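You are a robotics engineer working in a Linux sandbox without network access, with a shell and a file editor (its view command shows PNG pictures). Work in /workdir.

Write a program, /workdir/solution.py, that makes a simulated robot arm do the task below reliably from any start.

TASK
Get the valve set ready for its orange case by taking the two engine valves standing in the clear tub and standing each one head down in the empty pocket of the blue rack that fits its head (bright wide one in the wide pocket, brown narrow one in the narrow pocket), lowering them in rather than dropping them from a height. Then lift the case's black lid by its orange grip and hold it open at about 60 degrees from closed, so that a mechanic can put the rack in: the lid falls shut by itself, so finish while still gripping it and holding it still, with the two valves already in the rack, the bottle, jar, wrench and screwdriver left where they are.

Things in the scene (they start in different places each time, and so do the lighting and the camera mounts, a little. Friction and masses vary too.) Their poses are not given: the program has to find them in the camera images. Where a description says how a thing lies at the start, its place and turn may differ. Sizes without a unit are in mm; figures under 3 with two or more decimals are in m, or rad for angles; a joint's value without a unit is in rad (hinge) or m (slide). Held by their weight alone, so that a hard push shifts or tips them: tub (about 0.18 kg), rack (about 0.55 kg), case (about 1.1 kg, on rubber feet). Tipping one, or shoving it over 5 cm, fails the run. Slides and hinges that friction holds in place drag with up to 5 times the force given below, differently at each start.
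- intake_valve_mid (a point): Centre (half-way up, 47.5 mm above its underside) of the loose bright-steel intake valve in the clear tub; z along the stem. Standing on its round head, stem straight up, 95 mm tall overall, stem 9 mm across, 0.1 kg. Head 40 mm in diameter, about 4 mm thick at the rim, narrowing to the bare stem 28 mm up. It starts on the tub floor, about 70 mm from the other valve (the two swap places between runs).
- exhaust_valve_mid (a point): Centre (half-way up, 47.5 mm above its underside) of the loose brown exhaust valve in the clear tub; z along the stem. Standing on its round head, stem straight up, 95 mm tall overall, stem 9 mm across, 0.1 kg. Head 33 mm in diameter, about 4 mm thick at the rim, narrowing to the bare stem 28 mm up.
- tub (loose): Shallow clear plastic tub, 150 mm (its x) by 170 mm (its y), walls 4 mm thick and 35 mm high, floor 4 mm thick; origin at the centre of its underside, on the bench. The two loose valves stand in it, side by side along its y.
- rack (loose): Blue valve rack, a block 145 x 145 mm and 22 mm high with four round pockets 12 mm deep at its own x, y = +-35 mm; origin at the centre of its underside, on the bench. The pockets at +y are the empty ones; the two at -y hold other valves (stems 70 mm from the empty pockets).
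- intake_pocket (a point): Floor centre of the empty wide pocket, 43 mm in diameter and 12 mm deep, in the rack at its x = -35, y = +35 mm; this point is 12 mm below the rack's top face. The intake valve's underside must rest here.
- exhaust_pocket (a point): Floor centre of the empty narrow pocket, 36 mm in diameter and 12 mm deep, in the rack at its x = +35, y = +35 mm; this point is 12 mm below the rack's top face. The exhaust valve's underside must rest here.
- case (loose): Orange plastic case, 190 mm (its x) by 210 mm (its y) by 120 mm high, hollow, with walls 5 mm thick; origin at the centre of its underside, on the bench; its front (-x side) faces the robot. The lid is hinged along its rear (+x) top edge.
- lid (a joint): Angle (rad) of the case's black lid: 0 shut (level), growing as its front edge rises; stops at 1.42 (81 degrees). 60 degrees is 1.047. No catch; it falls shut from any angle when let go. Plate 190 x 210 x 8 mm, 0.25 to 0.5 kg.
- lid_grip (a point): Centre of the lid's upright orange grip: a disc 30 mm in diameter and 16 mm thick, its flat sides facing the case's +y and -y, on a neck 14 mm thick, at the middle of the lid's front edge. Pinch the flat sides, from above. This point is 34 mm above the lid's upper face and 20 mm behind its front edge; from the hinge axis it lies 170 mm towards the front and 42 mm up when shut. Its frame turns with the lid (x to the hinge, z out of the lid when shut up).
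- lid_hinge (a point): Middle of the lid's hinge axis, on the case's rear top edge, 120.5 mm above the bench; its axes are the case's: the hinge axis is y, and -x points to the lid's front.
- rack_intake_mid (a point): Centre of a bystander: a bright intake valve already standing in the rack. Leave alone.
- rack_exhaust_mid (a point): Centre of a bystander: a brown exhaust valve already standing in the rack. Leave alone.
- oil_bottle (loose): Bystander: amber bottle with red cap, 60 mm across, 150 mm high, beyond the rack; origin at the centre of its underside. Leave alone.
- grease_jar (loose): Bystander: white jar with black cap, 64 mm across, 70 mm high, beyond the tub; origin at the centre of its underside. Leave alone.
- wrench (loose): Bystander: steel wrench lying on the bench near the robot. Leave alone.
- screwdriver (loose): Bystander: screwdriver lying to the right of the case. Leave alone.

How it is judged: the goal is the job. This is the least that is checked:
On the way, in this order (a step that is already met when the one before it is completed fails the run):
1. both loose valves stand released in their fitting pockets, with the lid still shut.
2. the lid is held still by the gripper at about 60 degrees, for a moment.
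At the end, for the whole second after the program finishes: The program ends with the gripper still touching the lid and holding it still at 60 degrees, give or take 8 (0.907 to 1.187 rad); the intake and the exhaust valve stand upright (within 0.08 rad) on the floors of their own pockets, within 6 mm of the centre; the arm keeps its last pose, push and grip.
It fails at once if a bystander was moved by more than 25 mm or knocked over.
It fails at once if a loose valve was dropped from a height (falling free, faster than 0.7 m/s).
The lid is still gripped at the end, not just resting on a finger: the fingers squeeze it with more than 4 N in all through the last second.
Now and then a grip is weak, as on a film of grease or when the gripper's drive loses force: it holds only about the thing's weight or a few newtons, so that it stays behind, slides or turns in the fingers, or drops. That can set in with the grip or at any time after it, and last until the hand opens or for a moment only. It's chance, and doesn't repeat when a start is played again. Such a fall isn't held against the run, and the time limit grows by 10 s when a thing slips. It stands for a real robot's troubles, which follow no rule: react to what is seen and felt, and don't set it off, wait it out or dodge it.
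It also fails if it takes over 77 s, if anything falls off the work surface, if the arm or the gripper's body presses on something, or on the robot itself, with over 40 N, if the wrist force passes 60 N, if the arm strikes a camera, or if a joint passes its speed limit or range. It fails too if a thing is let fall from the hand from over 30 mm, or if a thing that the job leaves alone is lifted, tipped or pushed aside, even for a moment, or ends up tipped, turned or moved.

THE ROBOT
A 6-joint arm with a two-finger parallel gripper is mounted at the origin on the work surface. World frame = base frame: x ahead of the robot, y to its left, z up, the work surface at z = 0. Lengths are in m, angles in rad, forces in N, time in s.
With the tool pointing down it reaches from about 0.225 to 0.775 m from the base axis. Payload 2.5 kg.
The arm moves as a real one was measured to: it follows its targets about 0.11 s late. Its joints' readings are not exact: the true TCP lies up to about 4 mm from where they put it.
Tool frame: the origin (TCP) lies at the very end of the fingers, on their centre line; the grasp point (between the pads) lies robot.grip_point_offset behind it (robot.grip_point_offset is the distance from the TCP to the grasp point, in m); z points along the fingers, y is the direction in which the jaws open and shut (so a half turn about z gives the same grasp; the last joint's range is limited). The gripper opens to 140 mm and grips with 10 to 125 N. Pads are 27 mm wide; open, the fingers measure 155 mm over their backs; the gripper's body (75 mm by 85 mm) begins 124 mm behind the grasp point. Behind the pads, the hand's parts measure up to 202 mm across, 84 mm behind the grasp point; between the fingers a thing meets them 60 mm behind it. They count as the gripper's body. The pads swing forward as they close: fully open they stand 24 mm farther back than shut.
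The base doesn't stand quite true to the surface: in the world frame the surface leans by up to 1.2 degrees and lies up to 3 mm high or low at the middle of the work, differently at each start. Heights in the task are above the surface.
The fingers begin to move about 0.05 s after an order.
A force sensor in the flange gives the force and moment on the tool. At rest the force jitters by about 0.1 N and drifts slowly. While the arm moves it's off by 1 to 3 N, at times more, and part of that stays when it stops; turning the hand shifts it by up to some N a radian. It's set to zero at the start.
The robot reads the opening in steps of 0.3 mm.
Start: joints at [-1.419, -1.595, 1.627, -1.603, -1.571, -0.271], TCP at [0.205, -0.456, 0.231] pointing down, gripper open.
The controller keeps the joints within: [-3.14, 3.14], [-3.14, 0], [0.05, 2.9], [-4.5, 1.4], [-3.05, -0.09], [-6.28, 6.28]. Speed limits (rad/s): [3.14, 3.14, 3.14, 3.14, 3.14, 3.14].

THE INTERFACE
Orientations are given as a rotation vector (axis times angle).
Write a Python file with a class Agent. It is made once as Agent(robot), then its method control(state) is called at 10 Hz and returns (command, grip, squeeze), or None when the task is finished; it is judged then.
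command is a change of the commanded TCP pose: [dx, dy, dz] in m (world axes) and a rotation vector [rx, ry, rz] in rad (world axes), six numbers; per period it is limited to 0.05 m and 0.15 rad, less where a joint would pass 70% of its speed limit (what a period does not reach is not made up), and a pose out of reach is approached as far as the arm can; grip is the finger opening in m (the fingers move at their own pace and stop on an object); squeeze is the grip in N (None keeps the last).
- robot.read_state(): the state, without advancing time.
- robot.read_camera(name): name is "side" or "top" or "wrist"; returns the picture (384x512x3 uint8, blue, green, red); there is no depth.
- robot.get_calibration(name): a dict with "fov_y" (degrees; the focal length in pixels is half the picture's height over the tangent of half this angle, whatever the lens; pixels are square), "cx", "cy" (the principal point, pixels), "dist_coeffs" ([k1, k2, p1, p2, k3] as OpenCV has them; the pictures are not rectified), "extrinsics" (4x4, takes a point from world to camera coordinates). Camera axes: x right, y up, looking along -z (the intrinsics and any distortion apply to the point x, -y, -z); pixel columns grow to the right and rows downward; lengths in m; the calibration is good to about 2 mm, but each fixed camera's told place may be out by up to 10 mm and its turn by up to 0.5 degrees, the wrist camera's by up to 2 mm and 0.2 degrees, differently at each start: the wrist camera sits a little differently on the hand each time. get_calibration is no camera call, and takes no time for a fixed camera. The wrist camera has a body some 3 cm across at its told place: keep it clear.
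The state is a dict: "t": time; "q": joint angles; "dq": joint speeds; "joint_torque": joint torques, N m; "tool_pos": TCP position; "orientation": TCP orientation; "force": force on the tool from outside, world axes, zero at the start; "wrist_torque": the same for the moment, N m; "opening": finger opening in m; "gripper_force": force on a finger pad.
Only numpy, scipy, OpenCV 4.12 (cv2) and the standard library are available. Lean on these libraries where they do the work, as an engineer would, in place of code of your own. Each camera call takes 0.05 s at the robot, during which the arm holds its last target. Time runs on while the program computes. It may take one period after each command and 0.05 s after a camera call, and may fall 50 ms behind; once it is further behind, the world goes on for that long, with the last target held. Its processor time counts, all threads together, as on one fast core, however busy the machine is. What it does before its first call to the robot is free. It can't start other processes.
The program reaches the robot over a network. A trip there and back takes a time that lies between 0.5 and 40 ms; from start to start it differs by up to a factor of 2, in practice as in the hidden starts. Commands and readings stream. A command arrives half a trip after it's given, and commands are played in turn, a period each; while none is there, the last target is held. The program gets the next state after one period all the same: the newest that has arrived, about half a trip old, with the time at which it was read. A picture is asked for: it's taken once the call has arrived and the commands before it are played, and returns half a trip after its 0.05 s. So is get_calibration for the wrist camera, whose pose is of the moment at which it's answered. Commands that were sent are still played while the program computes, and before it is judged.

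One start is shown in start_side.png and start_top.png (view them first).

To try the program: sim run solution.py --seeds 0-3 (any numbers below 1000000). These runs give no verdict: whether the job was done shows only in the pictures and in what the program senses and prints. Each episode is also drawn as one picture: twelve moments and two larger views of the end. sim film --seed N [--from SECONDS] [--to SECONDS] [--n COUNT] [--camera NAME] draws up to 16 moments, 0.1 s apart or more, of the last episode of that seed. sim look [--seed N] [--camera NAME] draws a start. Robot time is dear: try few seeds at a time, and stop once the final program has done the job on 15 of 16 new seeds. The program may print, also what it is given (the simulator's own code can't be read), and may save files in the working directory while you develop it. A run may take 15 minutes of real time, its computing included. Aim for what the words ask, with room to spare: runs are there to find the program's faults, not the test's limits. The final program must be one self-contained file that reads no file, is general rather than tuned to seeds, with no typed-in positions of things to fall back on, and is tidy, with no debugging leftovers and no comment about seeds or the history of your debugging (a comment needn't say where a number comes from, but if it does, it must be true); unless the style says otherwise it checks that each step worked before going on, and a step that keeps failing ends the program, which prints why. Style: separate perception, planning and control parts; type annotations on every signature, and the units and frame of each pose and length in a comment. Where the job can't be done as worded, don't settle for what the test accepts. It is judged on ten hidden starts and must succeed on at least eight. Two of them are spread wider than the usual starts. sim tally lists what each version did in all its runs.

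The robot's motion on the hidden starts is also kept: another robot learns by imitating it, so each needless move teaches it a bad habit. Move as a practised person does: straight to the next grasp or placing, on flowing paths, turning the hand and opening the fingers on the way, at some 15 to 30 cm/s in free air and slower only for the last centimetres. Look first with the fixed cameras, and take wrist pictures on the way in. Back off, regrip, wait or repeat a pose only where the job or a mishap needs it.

View /workdir/start_side.png

View /workdir/start_top.png

```bash
cd /workdir; ls -la; sim --help; sim run --help; sim look --help; sim film --help; nproc; python3 -V
```

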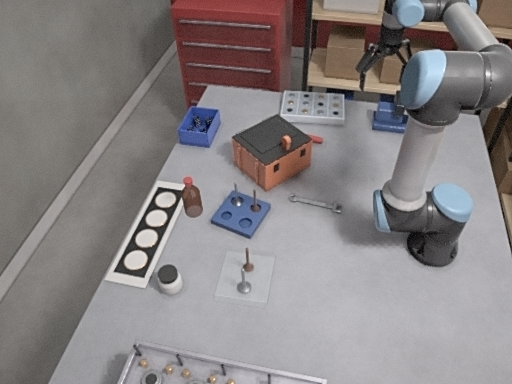

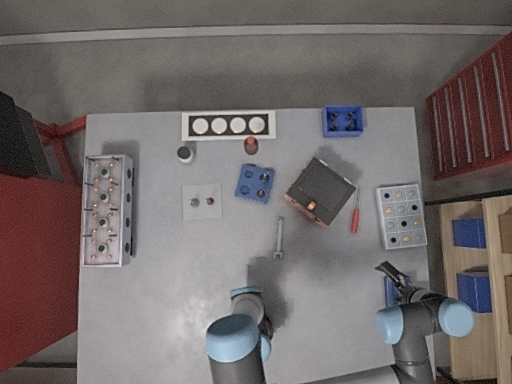

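```text
total 580
drwxr-xr-x  3 agent agent   4096 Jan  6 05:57 .
drwxr-xr-x 23 root  root    4096 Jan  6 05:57 ..
drwxr-xr-x  2 agent agent   4096 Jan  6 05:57 pics
-rw-r--r--  1 agent agent 282326 Jan  1  1970 start_side.png
-rw-r--r--  1 agent agent 297058 Jan  1  1970 start_top.png
usage: sim [-h] {run,look,film,tally} ...

positional arguments:
  {run,look,film,tally}

options:
  -h, --help            show this help message and exit
usage: sim run [-h] [--seeds SEEDS] [--film] program

positional arguments:
  program

options:
  -h, --help     show this help message and exit
  --seeds SEEDS
  --film
usage: sim look [-h] [--seed SEED] [--camera CAMERA]

options:
  -h, --help       show this help message and exit
  --seed SEED
  --camera CAMERA
usage: sim film [-h] [--seed SEED] [--from START] [--to STOP] [--n N]
                [--camera CAMERA]

options:
  -h, --help       show this help message and exit
  --seed SEED
  --from START
  --to STOP
  --n N
  --camera CAMERA
4
Python 3.13.15
```

```bash
cd /workdir; sim look --seed 1; sim look --seed 1 --camera wrist; ls pics; mkdir -p data
cat > probe.py <<'E'
import numpy as np, cv2, pickle, time, os
class Agent:
    def __init__(s, robot):
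        s.r=robot
        print([a for a in dir(robot) if not a.startswith('_')], robot.grip_point_offset)
    def control(s, st):
        d={'st':st}
        for n in ['side','top','wrist']:
            d[n]=s.r.read_camera(n); d[n+'_cal']=s.r.get_calibration(n)
        k=len([f for f in os.listdir('data') if f.startswith('start')])
        if k==0: print(st,{n:d[n+'_cal'] for n in ['side','top','wrist']})
        pickle.dump(d,open(f'data/start{time.time():.3f}.pkl','wb'))
        return None
E
sim run probe.py --seeds 0-0; ls data pics
```

```text
picture: /workdir/pics/look_1.png
picture: /workdir/pics/look_2.png
look_1.png
look_2.png
seed 0: ran (1.51 s)
  peaks (forces smoothed over 0.04 s; joint_speed as a share of its limit): {'wrist_N': 0.03, 'joint_speed': 0.0}
  printed:
    ['IKError', 'get_calibration', 'grip_point_offset', 'read_camera', 'read_state'] 0.0188
    {'t': 0.0, 'q': array([-1.4193  , -1.5945  ,  1.6272  , -1.6035  , -1.5708  , -0.271308]), 'dq': array([ 2.83069645e-04, -1.78991715e-04, -6.72029154e-04, -7.22664273e-05,
           -5.52529195e-04, -2.00837141e-04]), 'joint_torque': array([-1.96857764e-01, -2.18648279e+01, -2.37519301e+01, -2.67897594e+00,
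           -3.58602336e-03,  2.69078754e-03]), 'tool_pos': array([ 0.20516372, -0.4559784 ,  0.23119886]), 'orientation': array([ 2.63811003e+00, -1.70585676e+00, -4.88527126e-07]), 'force': array([0., 0., 0.]), 'wrist_torque': array([-4.73592192e-05, -6.66359344e-04,  4.03087697e-04]), 'gripper_force': 0.0, 'opening': 0.140007} {'side': {'fov_y': 49.36978999250403, 'cx': 261.28286568902973, 'cy': 190.31878707161175, 'dist_coeffs': array([-0.08687573,  0.        ,  0.        ,  0.        ,  0.        ]), 'extrinsics': array([[-0.9685878 , -0.2482368 ,  0.01470245,  0.53148388],
           [ 0.19049472, -0.70268364,  0.68552715, -0.21185654],
           [-0.15984189,  0.66679397,  0.7278986 , -1.25227703],
           [ 0.        ,  0.        ,  0.        ,  1.        ]])}, 'top': {'fov_y': 65.8809144331642, 'cx': 258.07009954161305, 'cy': 191.77078127607038, 'dist_coeffs': array([-0.04123279,  0.        ,  0.        ,  0.        ,  0.        ]), 'extrinsics': array([[-0.01018043, -0.99990363, -0.00943844, -0.03574639],
           [ 0.99286554, -0.01122931,  0.11870941, -0.5745744 ],
           [-0.11880396, -0.00816259,  0.99288418, -1.19480086],
           [ 0.        ,  0.        ,  0.        ,  1.        ]])}, 'wrist': {'fov_y': 55.91679248657462, 'cx': 250.38961017775733, 'cy': 198.2941787010512, 'dist_coeffs': array([-0.02623435,  0.        ,  0.        ,  0.        ,  0.        ]), 'extrinsics': array([[-9.11502350e-01, -4.11294719e-01, -3.46986618e-04,
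             5.49321222e-03],
           [ 3.99192272e-01, -8.84477391e-01, -2.41547667e-01,
            -4.52611482e-01],
           [ 9.90403781e-02, -2.20309781e-01,  9.70388893e-01,
            -5.82326057e-01],
           [ 0.00000000e+00,  0.00000000e+00,  0.00000000e+00,
             1.00000000e+00]])}}
1 run
data:
start1799215069.435.pkl

pics:
look_1.png
look_2.png
```

```bash
cd /workdir; sim run probe.py --seeds 1-11 | grep -c ran; cat > mont.py <<'E'
import pickle,glob,cv2,numpy as np
D=[pickle.load(open(f,'rb')) for f in sorted(glob.glob('data/start*.pkl'))]
print(len(D))
cv2.imwrite('pics/m_top.png',np.vstack([np.hstack([cv2.resize(d['top'][90:290,130:400],None,fx=1.8,fy=1.8,interpolation=cv2.INTER_CUBIC) for d in D[i:i+4]]) for i in (0,4,8)]))
cv2.imwrite('pics/m_side.png',np.vstack([np.hstack([cv2.resize(d['side'][80:340,110:390],None,fx=1.7,fy=1.7,interpolation=cv2.INTER_CUBIC) for d in D[i:i+4]]) for i in (0,4,8)]))
for d in D:
    print([np.linalg.inv(d[n+'_cal']['extrinsics'])[:3,3].round(3) for n in ('side','top','wrist')], d['st']['tool_pos'].round(3), [round(d[n+'_cal']['fov_y'],1) for n in ('side','top','wrist')])
from scipy.spatial.transform import Rotation as R
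for d in D[:3]:
    T=np.eye(4);T[:3,:3]=R.from_rotvec(d['st']['orientation']).as_matrix();T[:3,3]=d['st']['tool_pos']
    print((np.linalg.inv(T)@np.linalg.inv(d['wrist_cal']['extrinsics'])).round(4))
E
python3 mont.py
```

View /workdir/pics/m_top.png

View /workdir/pics/m_side.png

View /workdir/pics/look_2.png

```text
11
12
[array([0.355, 0.818, 1.049]), array([ 0.428, -0.052,  1.254]), array([ 0.243, -0.526,  0.456])] [ 0.205 -0.456  0.231] [49.4, 65.9, 55.9]
[array([0.372, 0.845, 1.054]), array([ 0.426, -0.025,  1.272]), array([ 0.243, -0.526,  0.456])] [ 0.205 -0.456  0.231] [49.4, 65.9, 55.9]
[array([0.348, 0.835, 1.085]), array([ 0.416, -0.029,  1.278]), array([ 0.243, -0.526,  0.456])] [ 0.205 -0.456  0.231] [49.4, 65.9, 55.9]
[array([0.313, 0.851, 1.037]), array([ 0.407, -0.035,  1.274]), array([ 0.243, -0.526,  0.456])] [ 0.205 -0.456  0.231] [49.4, 65.9, 55.9]
[array([0.382, 0.819, 1.068]), array([ 0.422, -0.035,  1.276]), array([ 0.243, -0.526,  0.456])] [ 0.205 -0.456  0.231] [49.4, 65.9, 55.9]
[array([0.336, 0.822, 1.073]), array([ 0.418, -0.037,  1.259]), array([ 0.243, -0.526,  0.456])] [ 0.205 -0.456  0.231] [49.4, 65.9, 55.9]
[array([0.325, 0.81 , 1.073]), array([ 0.389, -0.058,  1.254]), array([ 0.243, -0.526,  0.456])] [ 0.205 -0.456  0.231] [49.4, 65.9, 55.9]
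[array([0.368, 0.83 , 1.061]), array([ 0.461, -0.045,  1.269]), array([ 0.243, -0.526,  0.456])] [ 0.205 -0.456  0.231] [49.4, 65.9, 55.9]
[array([0.376, 0.831, 1.078]), array([ 0.448, -0.019,  1.269]), array([ 0.243, -0.526,  0.456])] [ 0.205 -0.456  0.231] [49.4, 65.9, 55.9]
[array([0.381, 0.855, 1.053]), array([ 0.437, -0.017,  1.277]), array([ 0.243, -0.526,  0.456])] [ 0.205 -0.456  0.231] [49.4, 65.9, 55.9]
[array([0.354, 0.834, 1.074]), array([ 0.402, -0.027,  1.278]), array([ 0.243, -0.526,  0.456])] [ 0.205 -0.456  0.231] [49.4, 65.9, 55.9]
[array([0.386, 0.844, 1.089]), array([ 0.462, -0.049,  1.283]), array([ 0.243, -0.526,  0.456])] [ 0.205 -0.456  0.231] [49.4, 65.9, 55.9]
[[ 1.100e-03  9.704e-01  2.416e-01  7.990e-02]
 [ 1.000e+00 -1.100e-03  1.000e-04 -6.000e-03]
 [ 4.000e-04  2.416e-01 -9.704e-01 -2.246e-01]
 [ 0.000e+00  0.000e+00  0.000e+00  1.000e+00]]
[[ 1.100e-03  9.704e-01  2.416e-01  7.990e-02]
 [ 1.000e+00 -1.100e-03  1.000e-04 -6.000e-03]
 [ 4.000e-04  2.416e-01 -9.704e-01 -2.246e-01]
 [ 0.000e+00  0.000e+00  0.000e+00  1.000e+00]]
[[ 1.100e-03  9.704e-01  2.416e-01  7.990e-02]
 [ 1.000e+00 -1.100e-03  1.000e-04 -5.900e-03]
 [ 4.000e-04  2.416e-01 -9.704e-01 -2.246e-01]
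 [ 0.000e+00  0.000e+00  0.000e+00  1.000e+00]]
```

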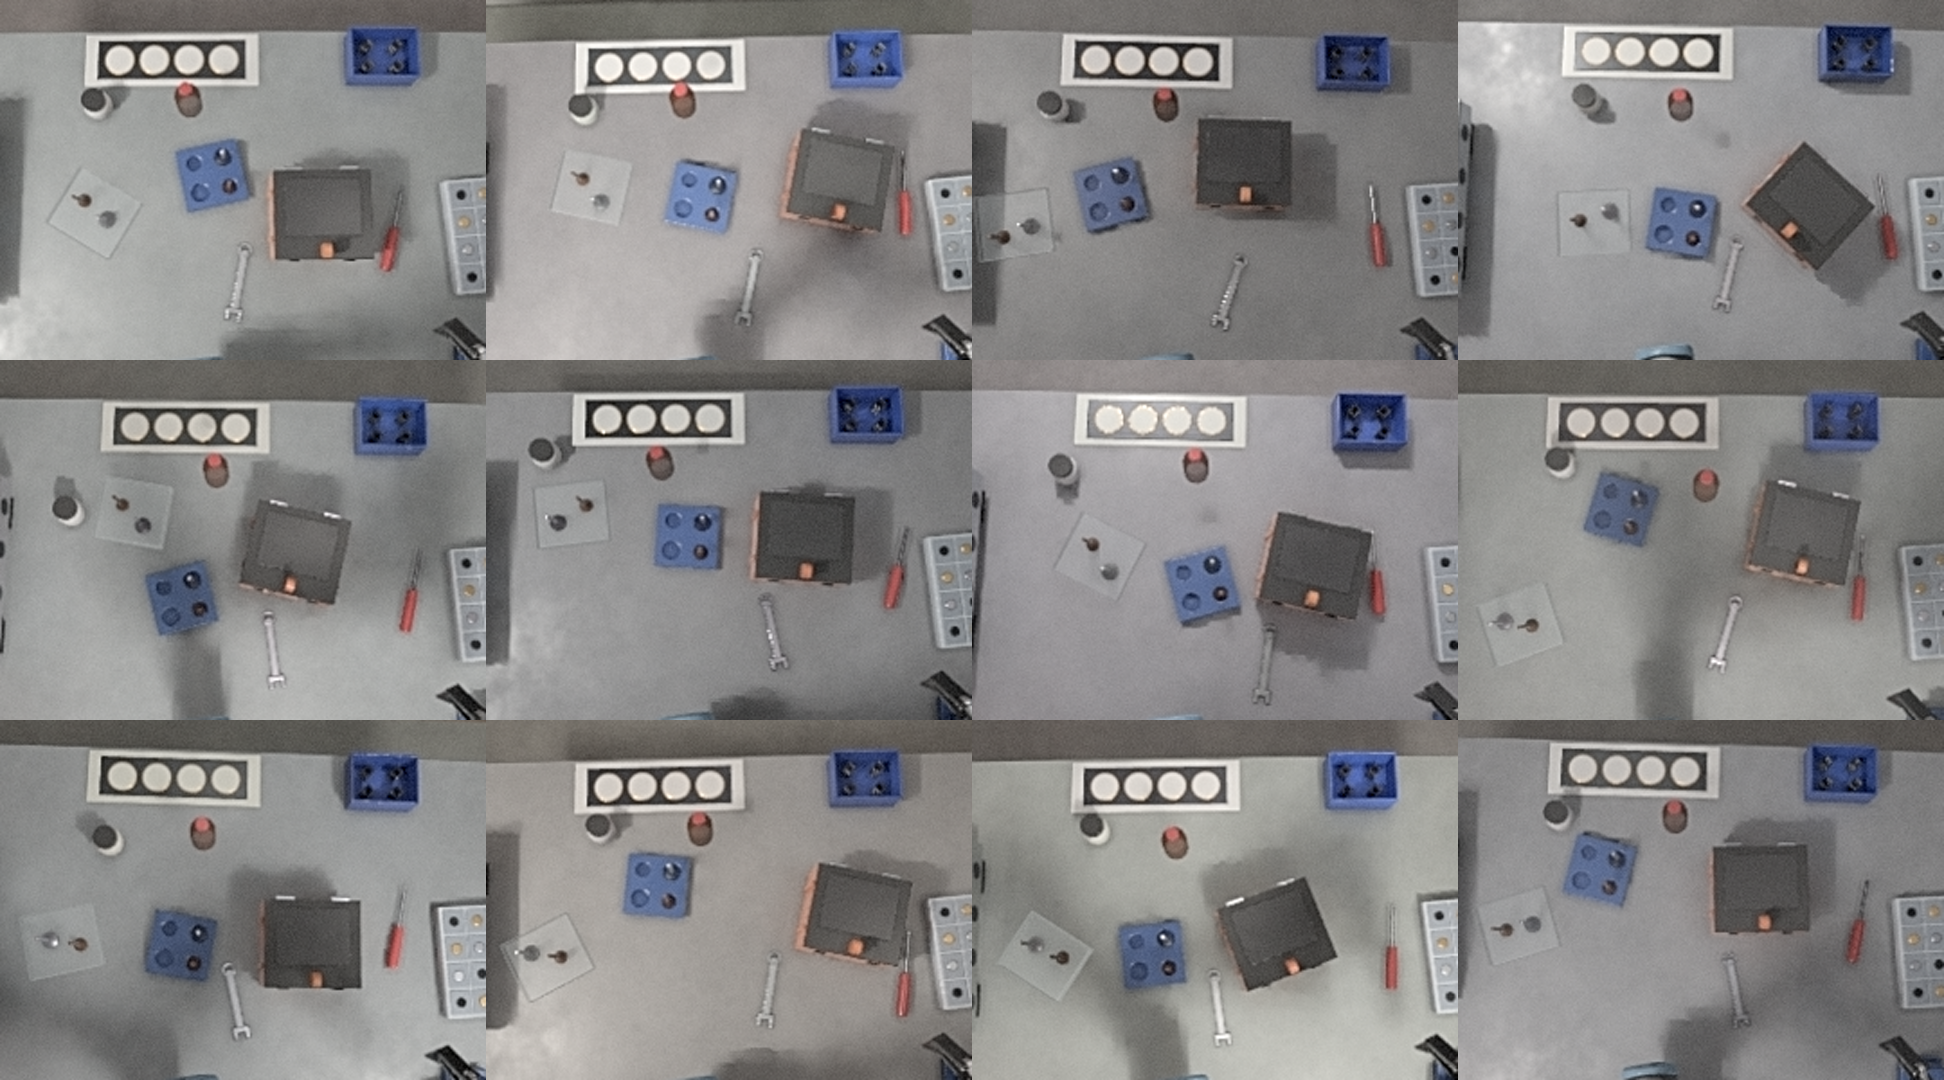

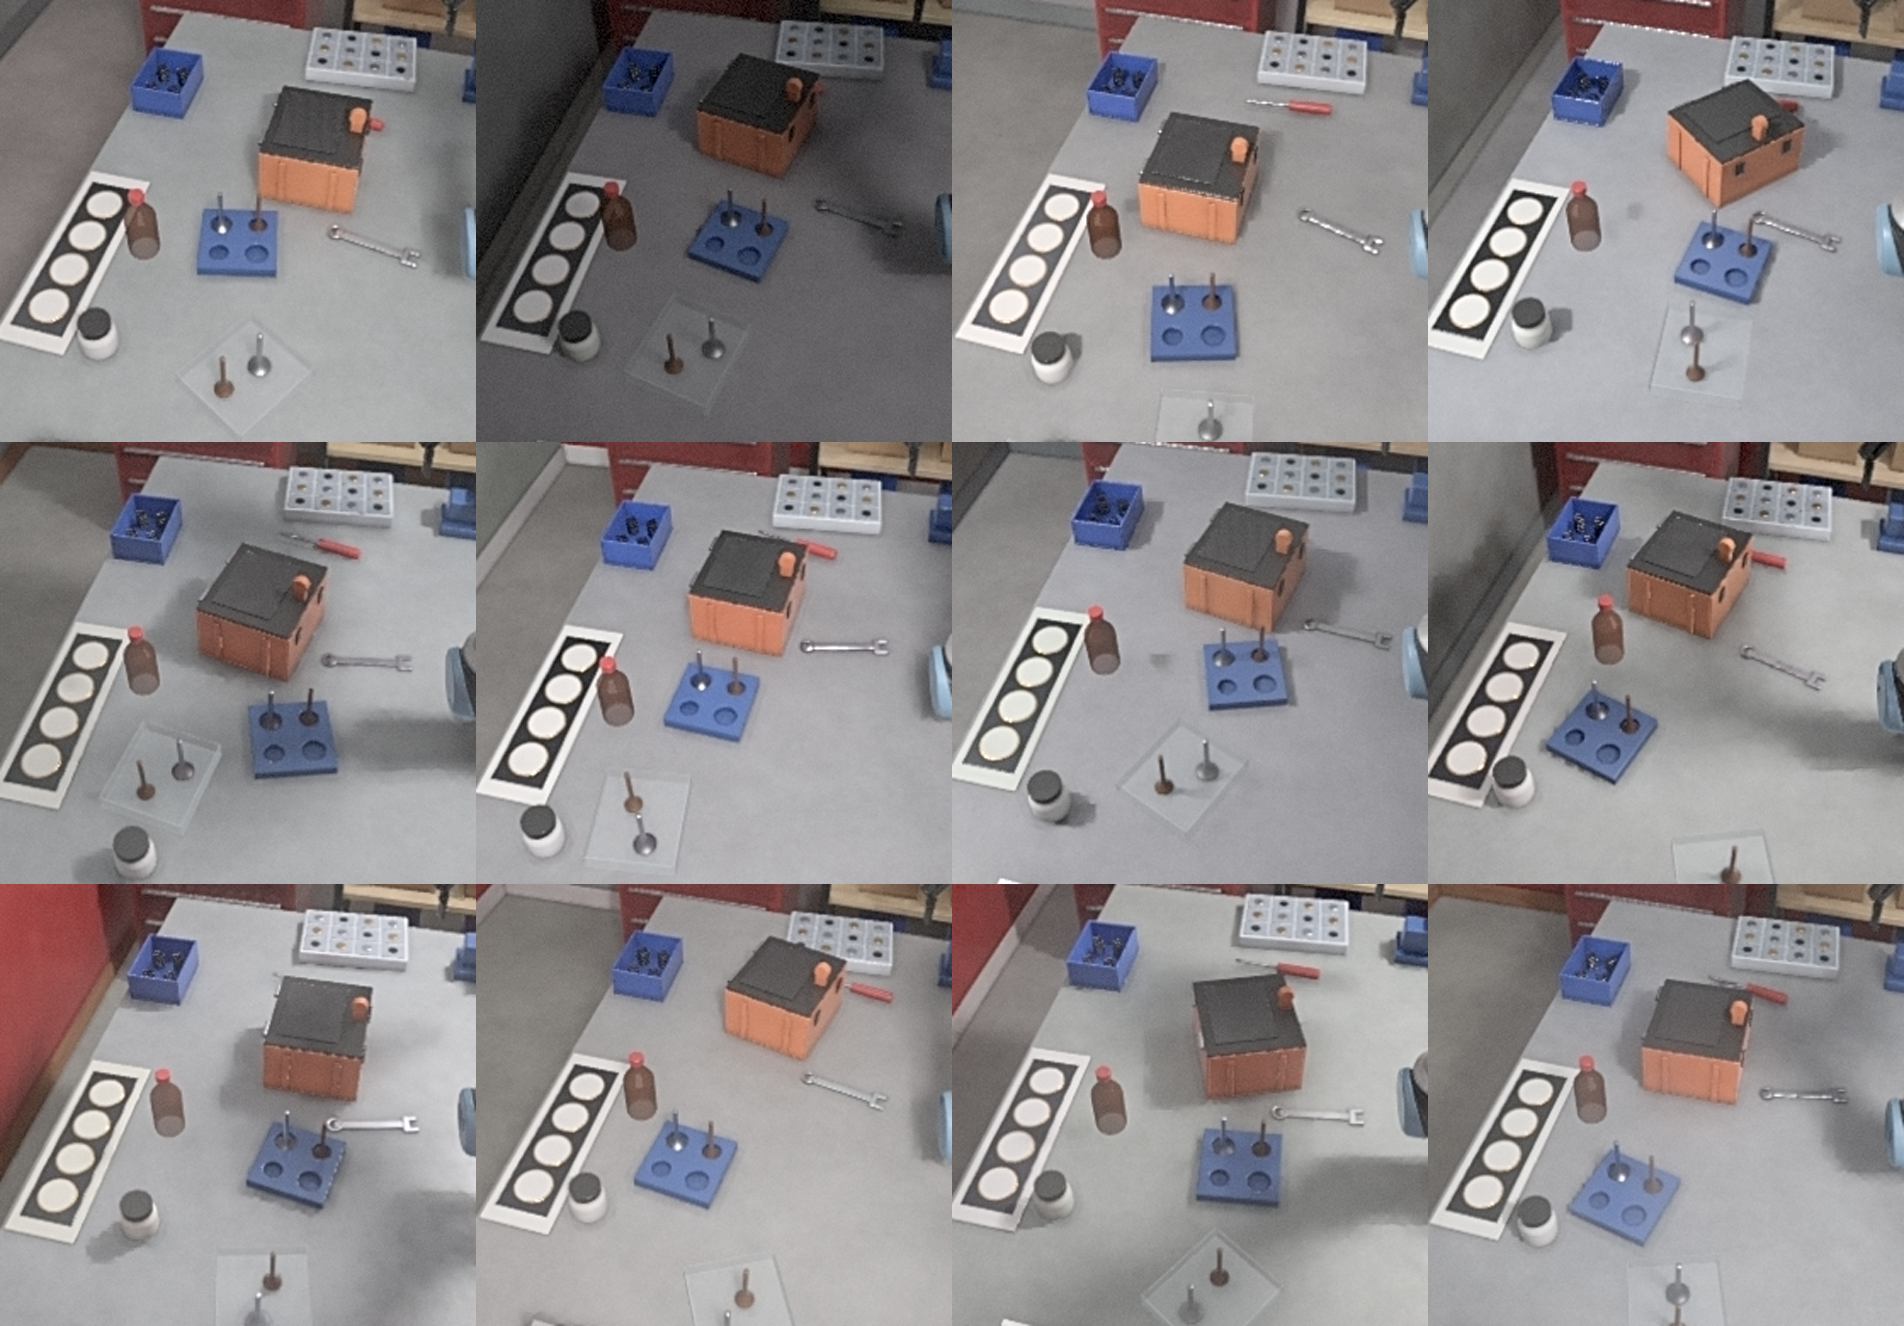

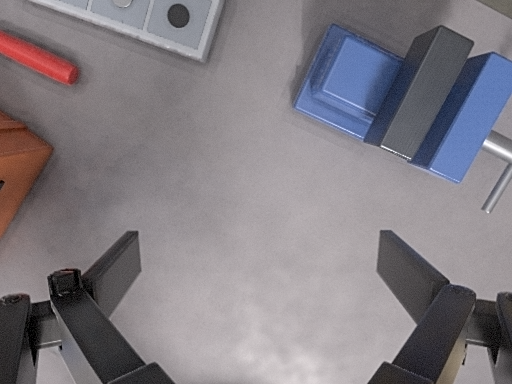

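```bash
cd /workdir; cat > p0.py <<'E'
from __future__ import annotations
import numpy as np, cv2
from dataclasses import dataclass
from scipy.spatial.transform import Rotation
from scipy import ndimage
Array=np.ndarray
class View:
    def __init__(self, image, cal, world_from_cam=None):
        self.image=image
        self.pose=np.linalg.inv(cal['extrinsics']) if world_from_cam is None else world_from_cam
        self.f=image.shape[0]/2/np.tan(np.radians(cal['fov_y'])/2)
        self.c=np.array([cal['cx'],cal['cy']]); self.dist=np.asarray(cal['dist_coeffs'],float)
        self.K=np.array([[self.f,0,self.c[0]],[0,self.f,self.c[1]],[0,0,1]])
        self.R=self.pose[:3,:3]*[1,-1,-1]; self.eye=self.pose[:3,3]
    def project(self,P):
        p=(P-self.eye)@self.R
        xy=p[...,:2]/p[...,2:]
        r2=(xy**2).sum(-1,keepdims=True)
        return self.c+self.f*xy*(1+self.dist[0]*r2)
    def on_plane(self,px,z):
        xy=cv2.undistortPoints(np.asarray(px,float).reshape(-1,1,2),self.K,self.dist).reshape(-1,2)
        d=np.c_[xy,np.ones(len(xy))]@self.R.T
        return self.eye+d*((z-self.eye[2])/d[:,2:])
E
cat > t0.py <<'E'
from p0 import *
import pickle,glob
D=[pickle.load(open(f,'rb')) for f in sorted(glob.glob('data/start*.pkl'))]
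X,Y=np.meshgrid(np.arange(.85,.2,-.002),np.arange(.6,-.55,-.002),indexing='ij')
out=[]
for d in D[:4]:
    row=[]
    for n in ('top','side'):
        v=View(d[n],d[n+'_cal']); px=v.project(np.stack([X,Y,0*X+.01],-1)).astype('f4')
        row.append(cv2.remap(v.image,px[...,0],px[...,1],cv2.INTER_LINEAR))
    hsv=cv2.cvtColor(row[1],cv2.COLOR_BGR2HSV)
    row.append(cv2.cvtColor(hsv[...,1],cv2.COLOR_GRAY2BGR))
    out.append(np.hstack(row))
cv2.imwrite('pics/t.png',np.vstack(out))
E
python3 t0.py
```

View /workdir/pics/t.png

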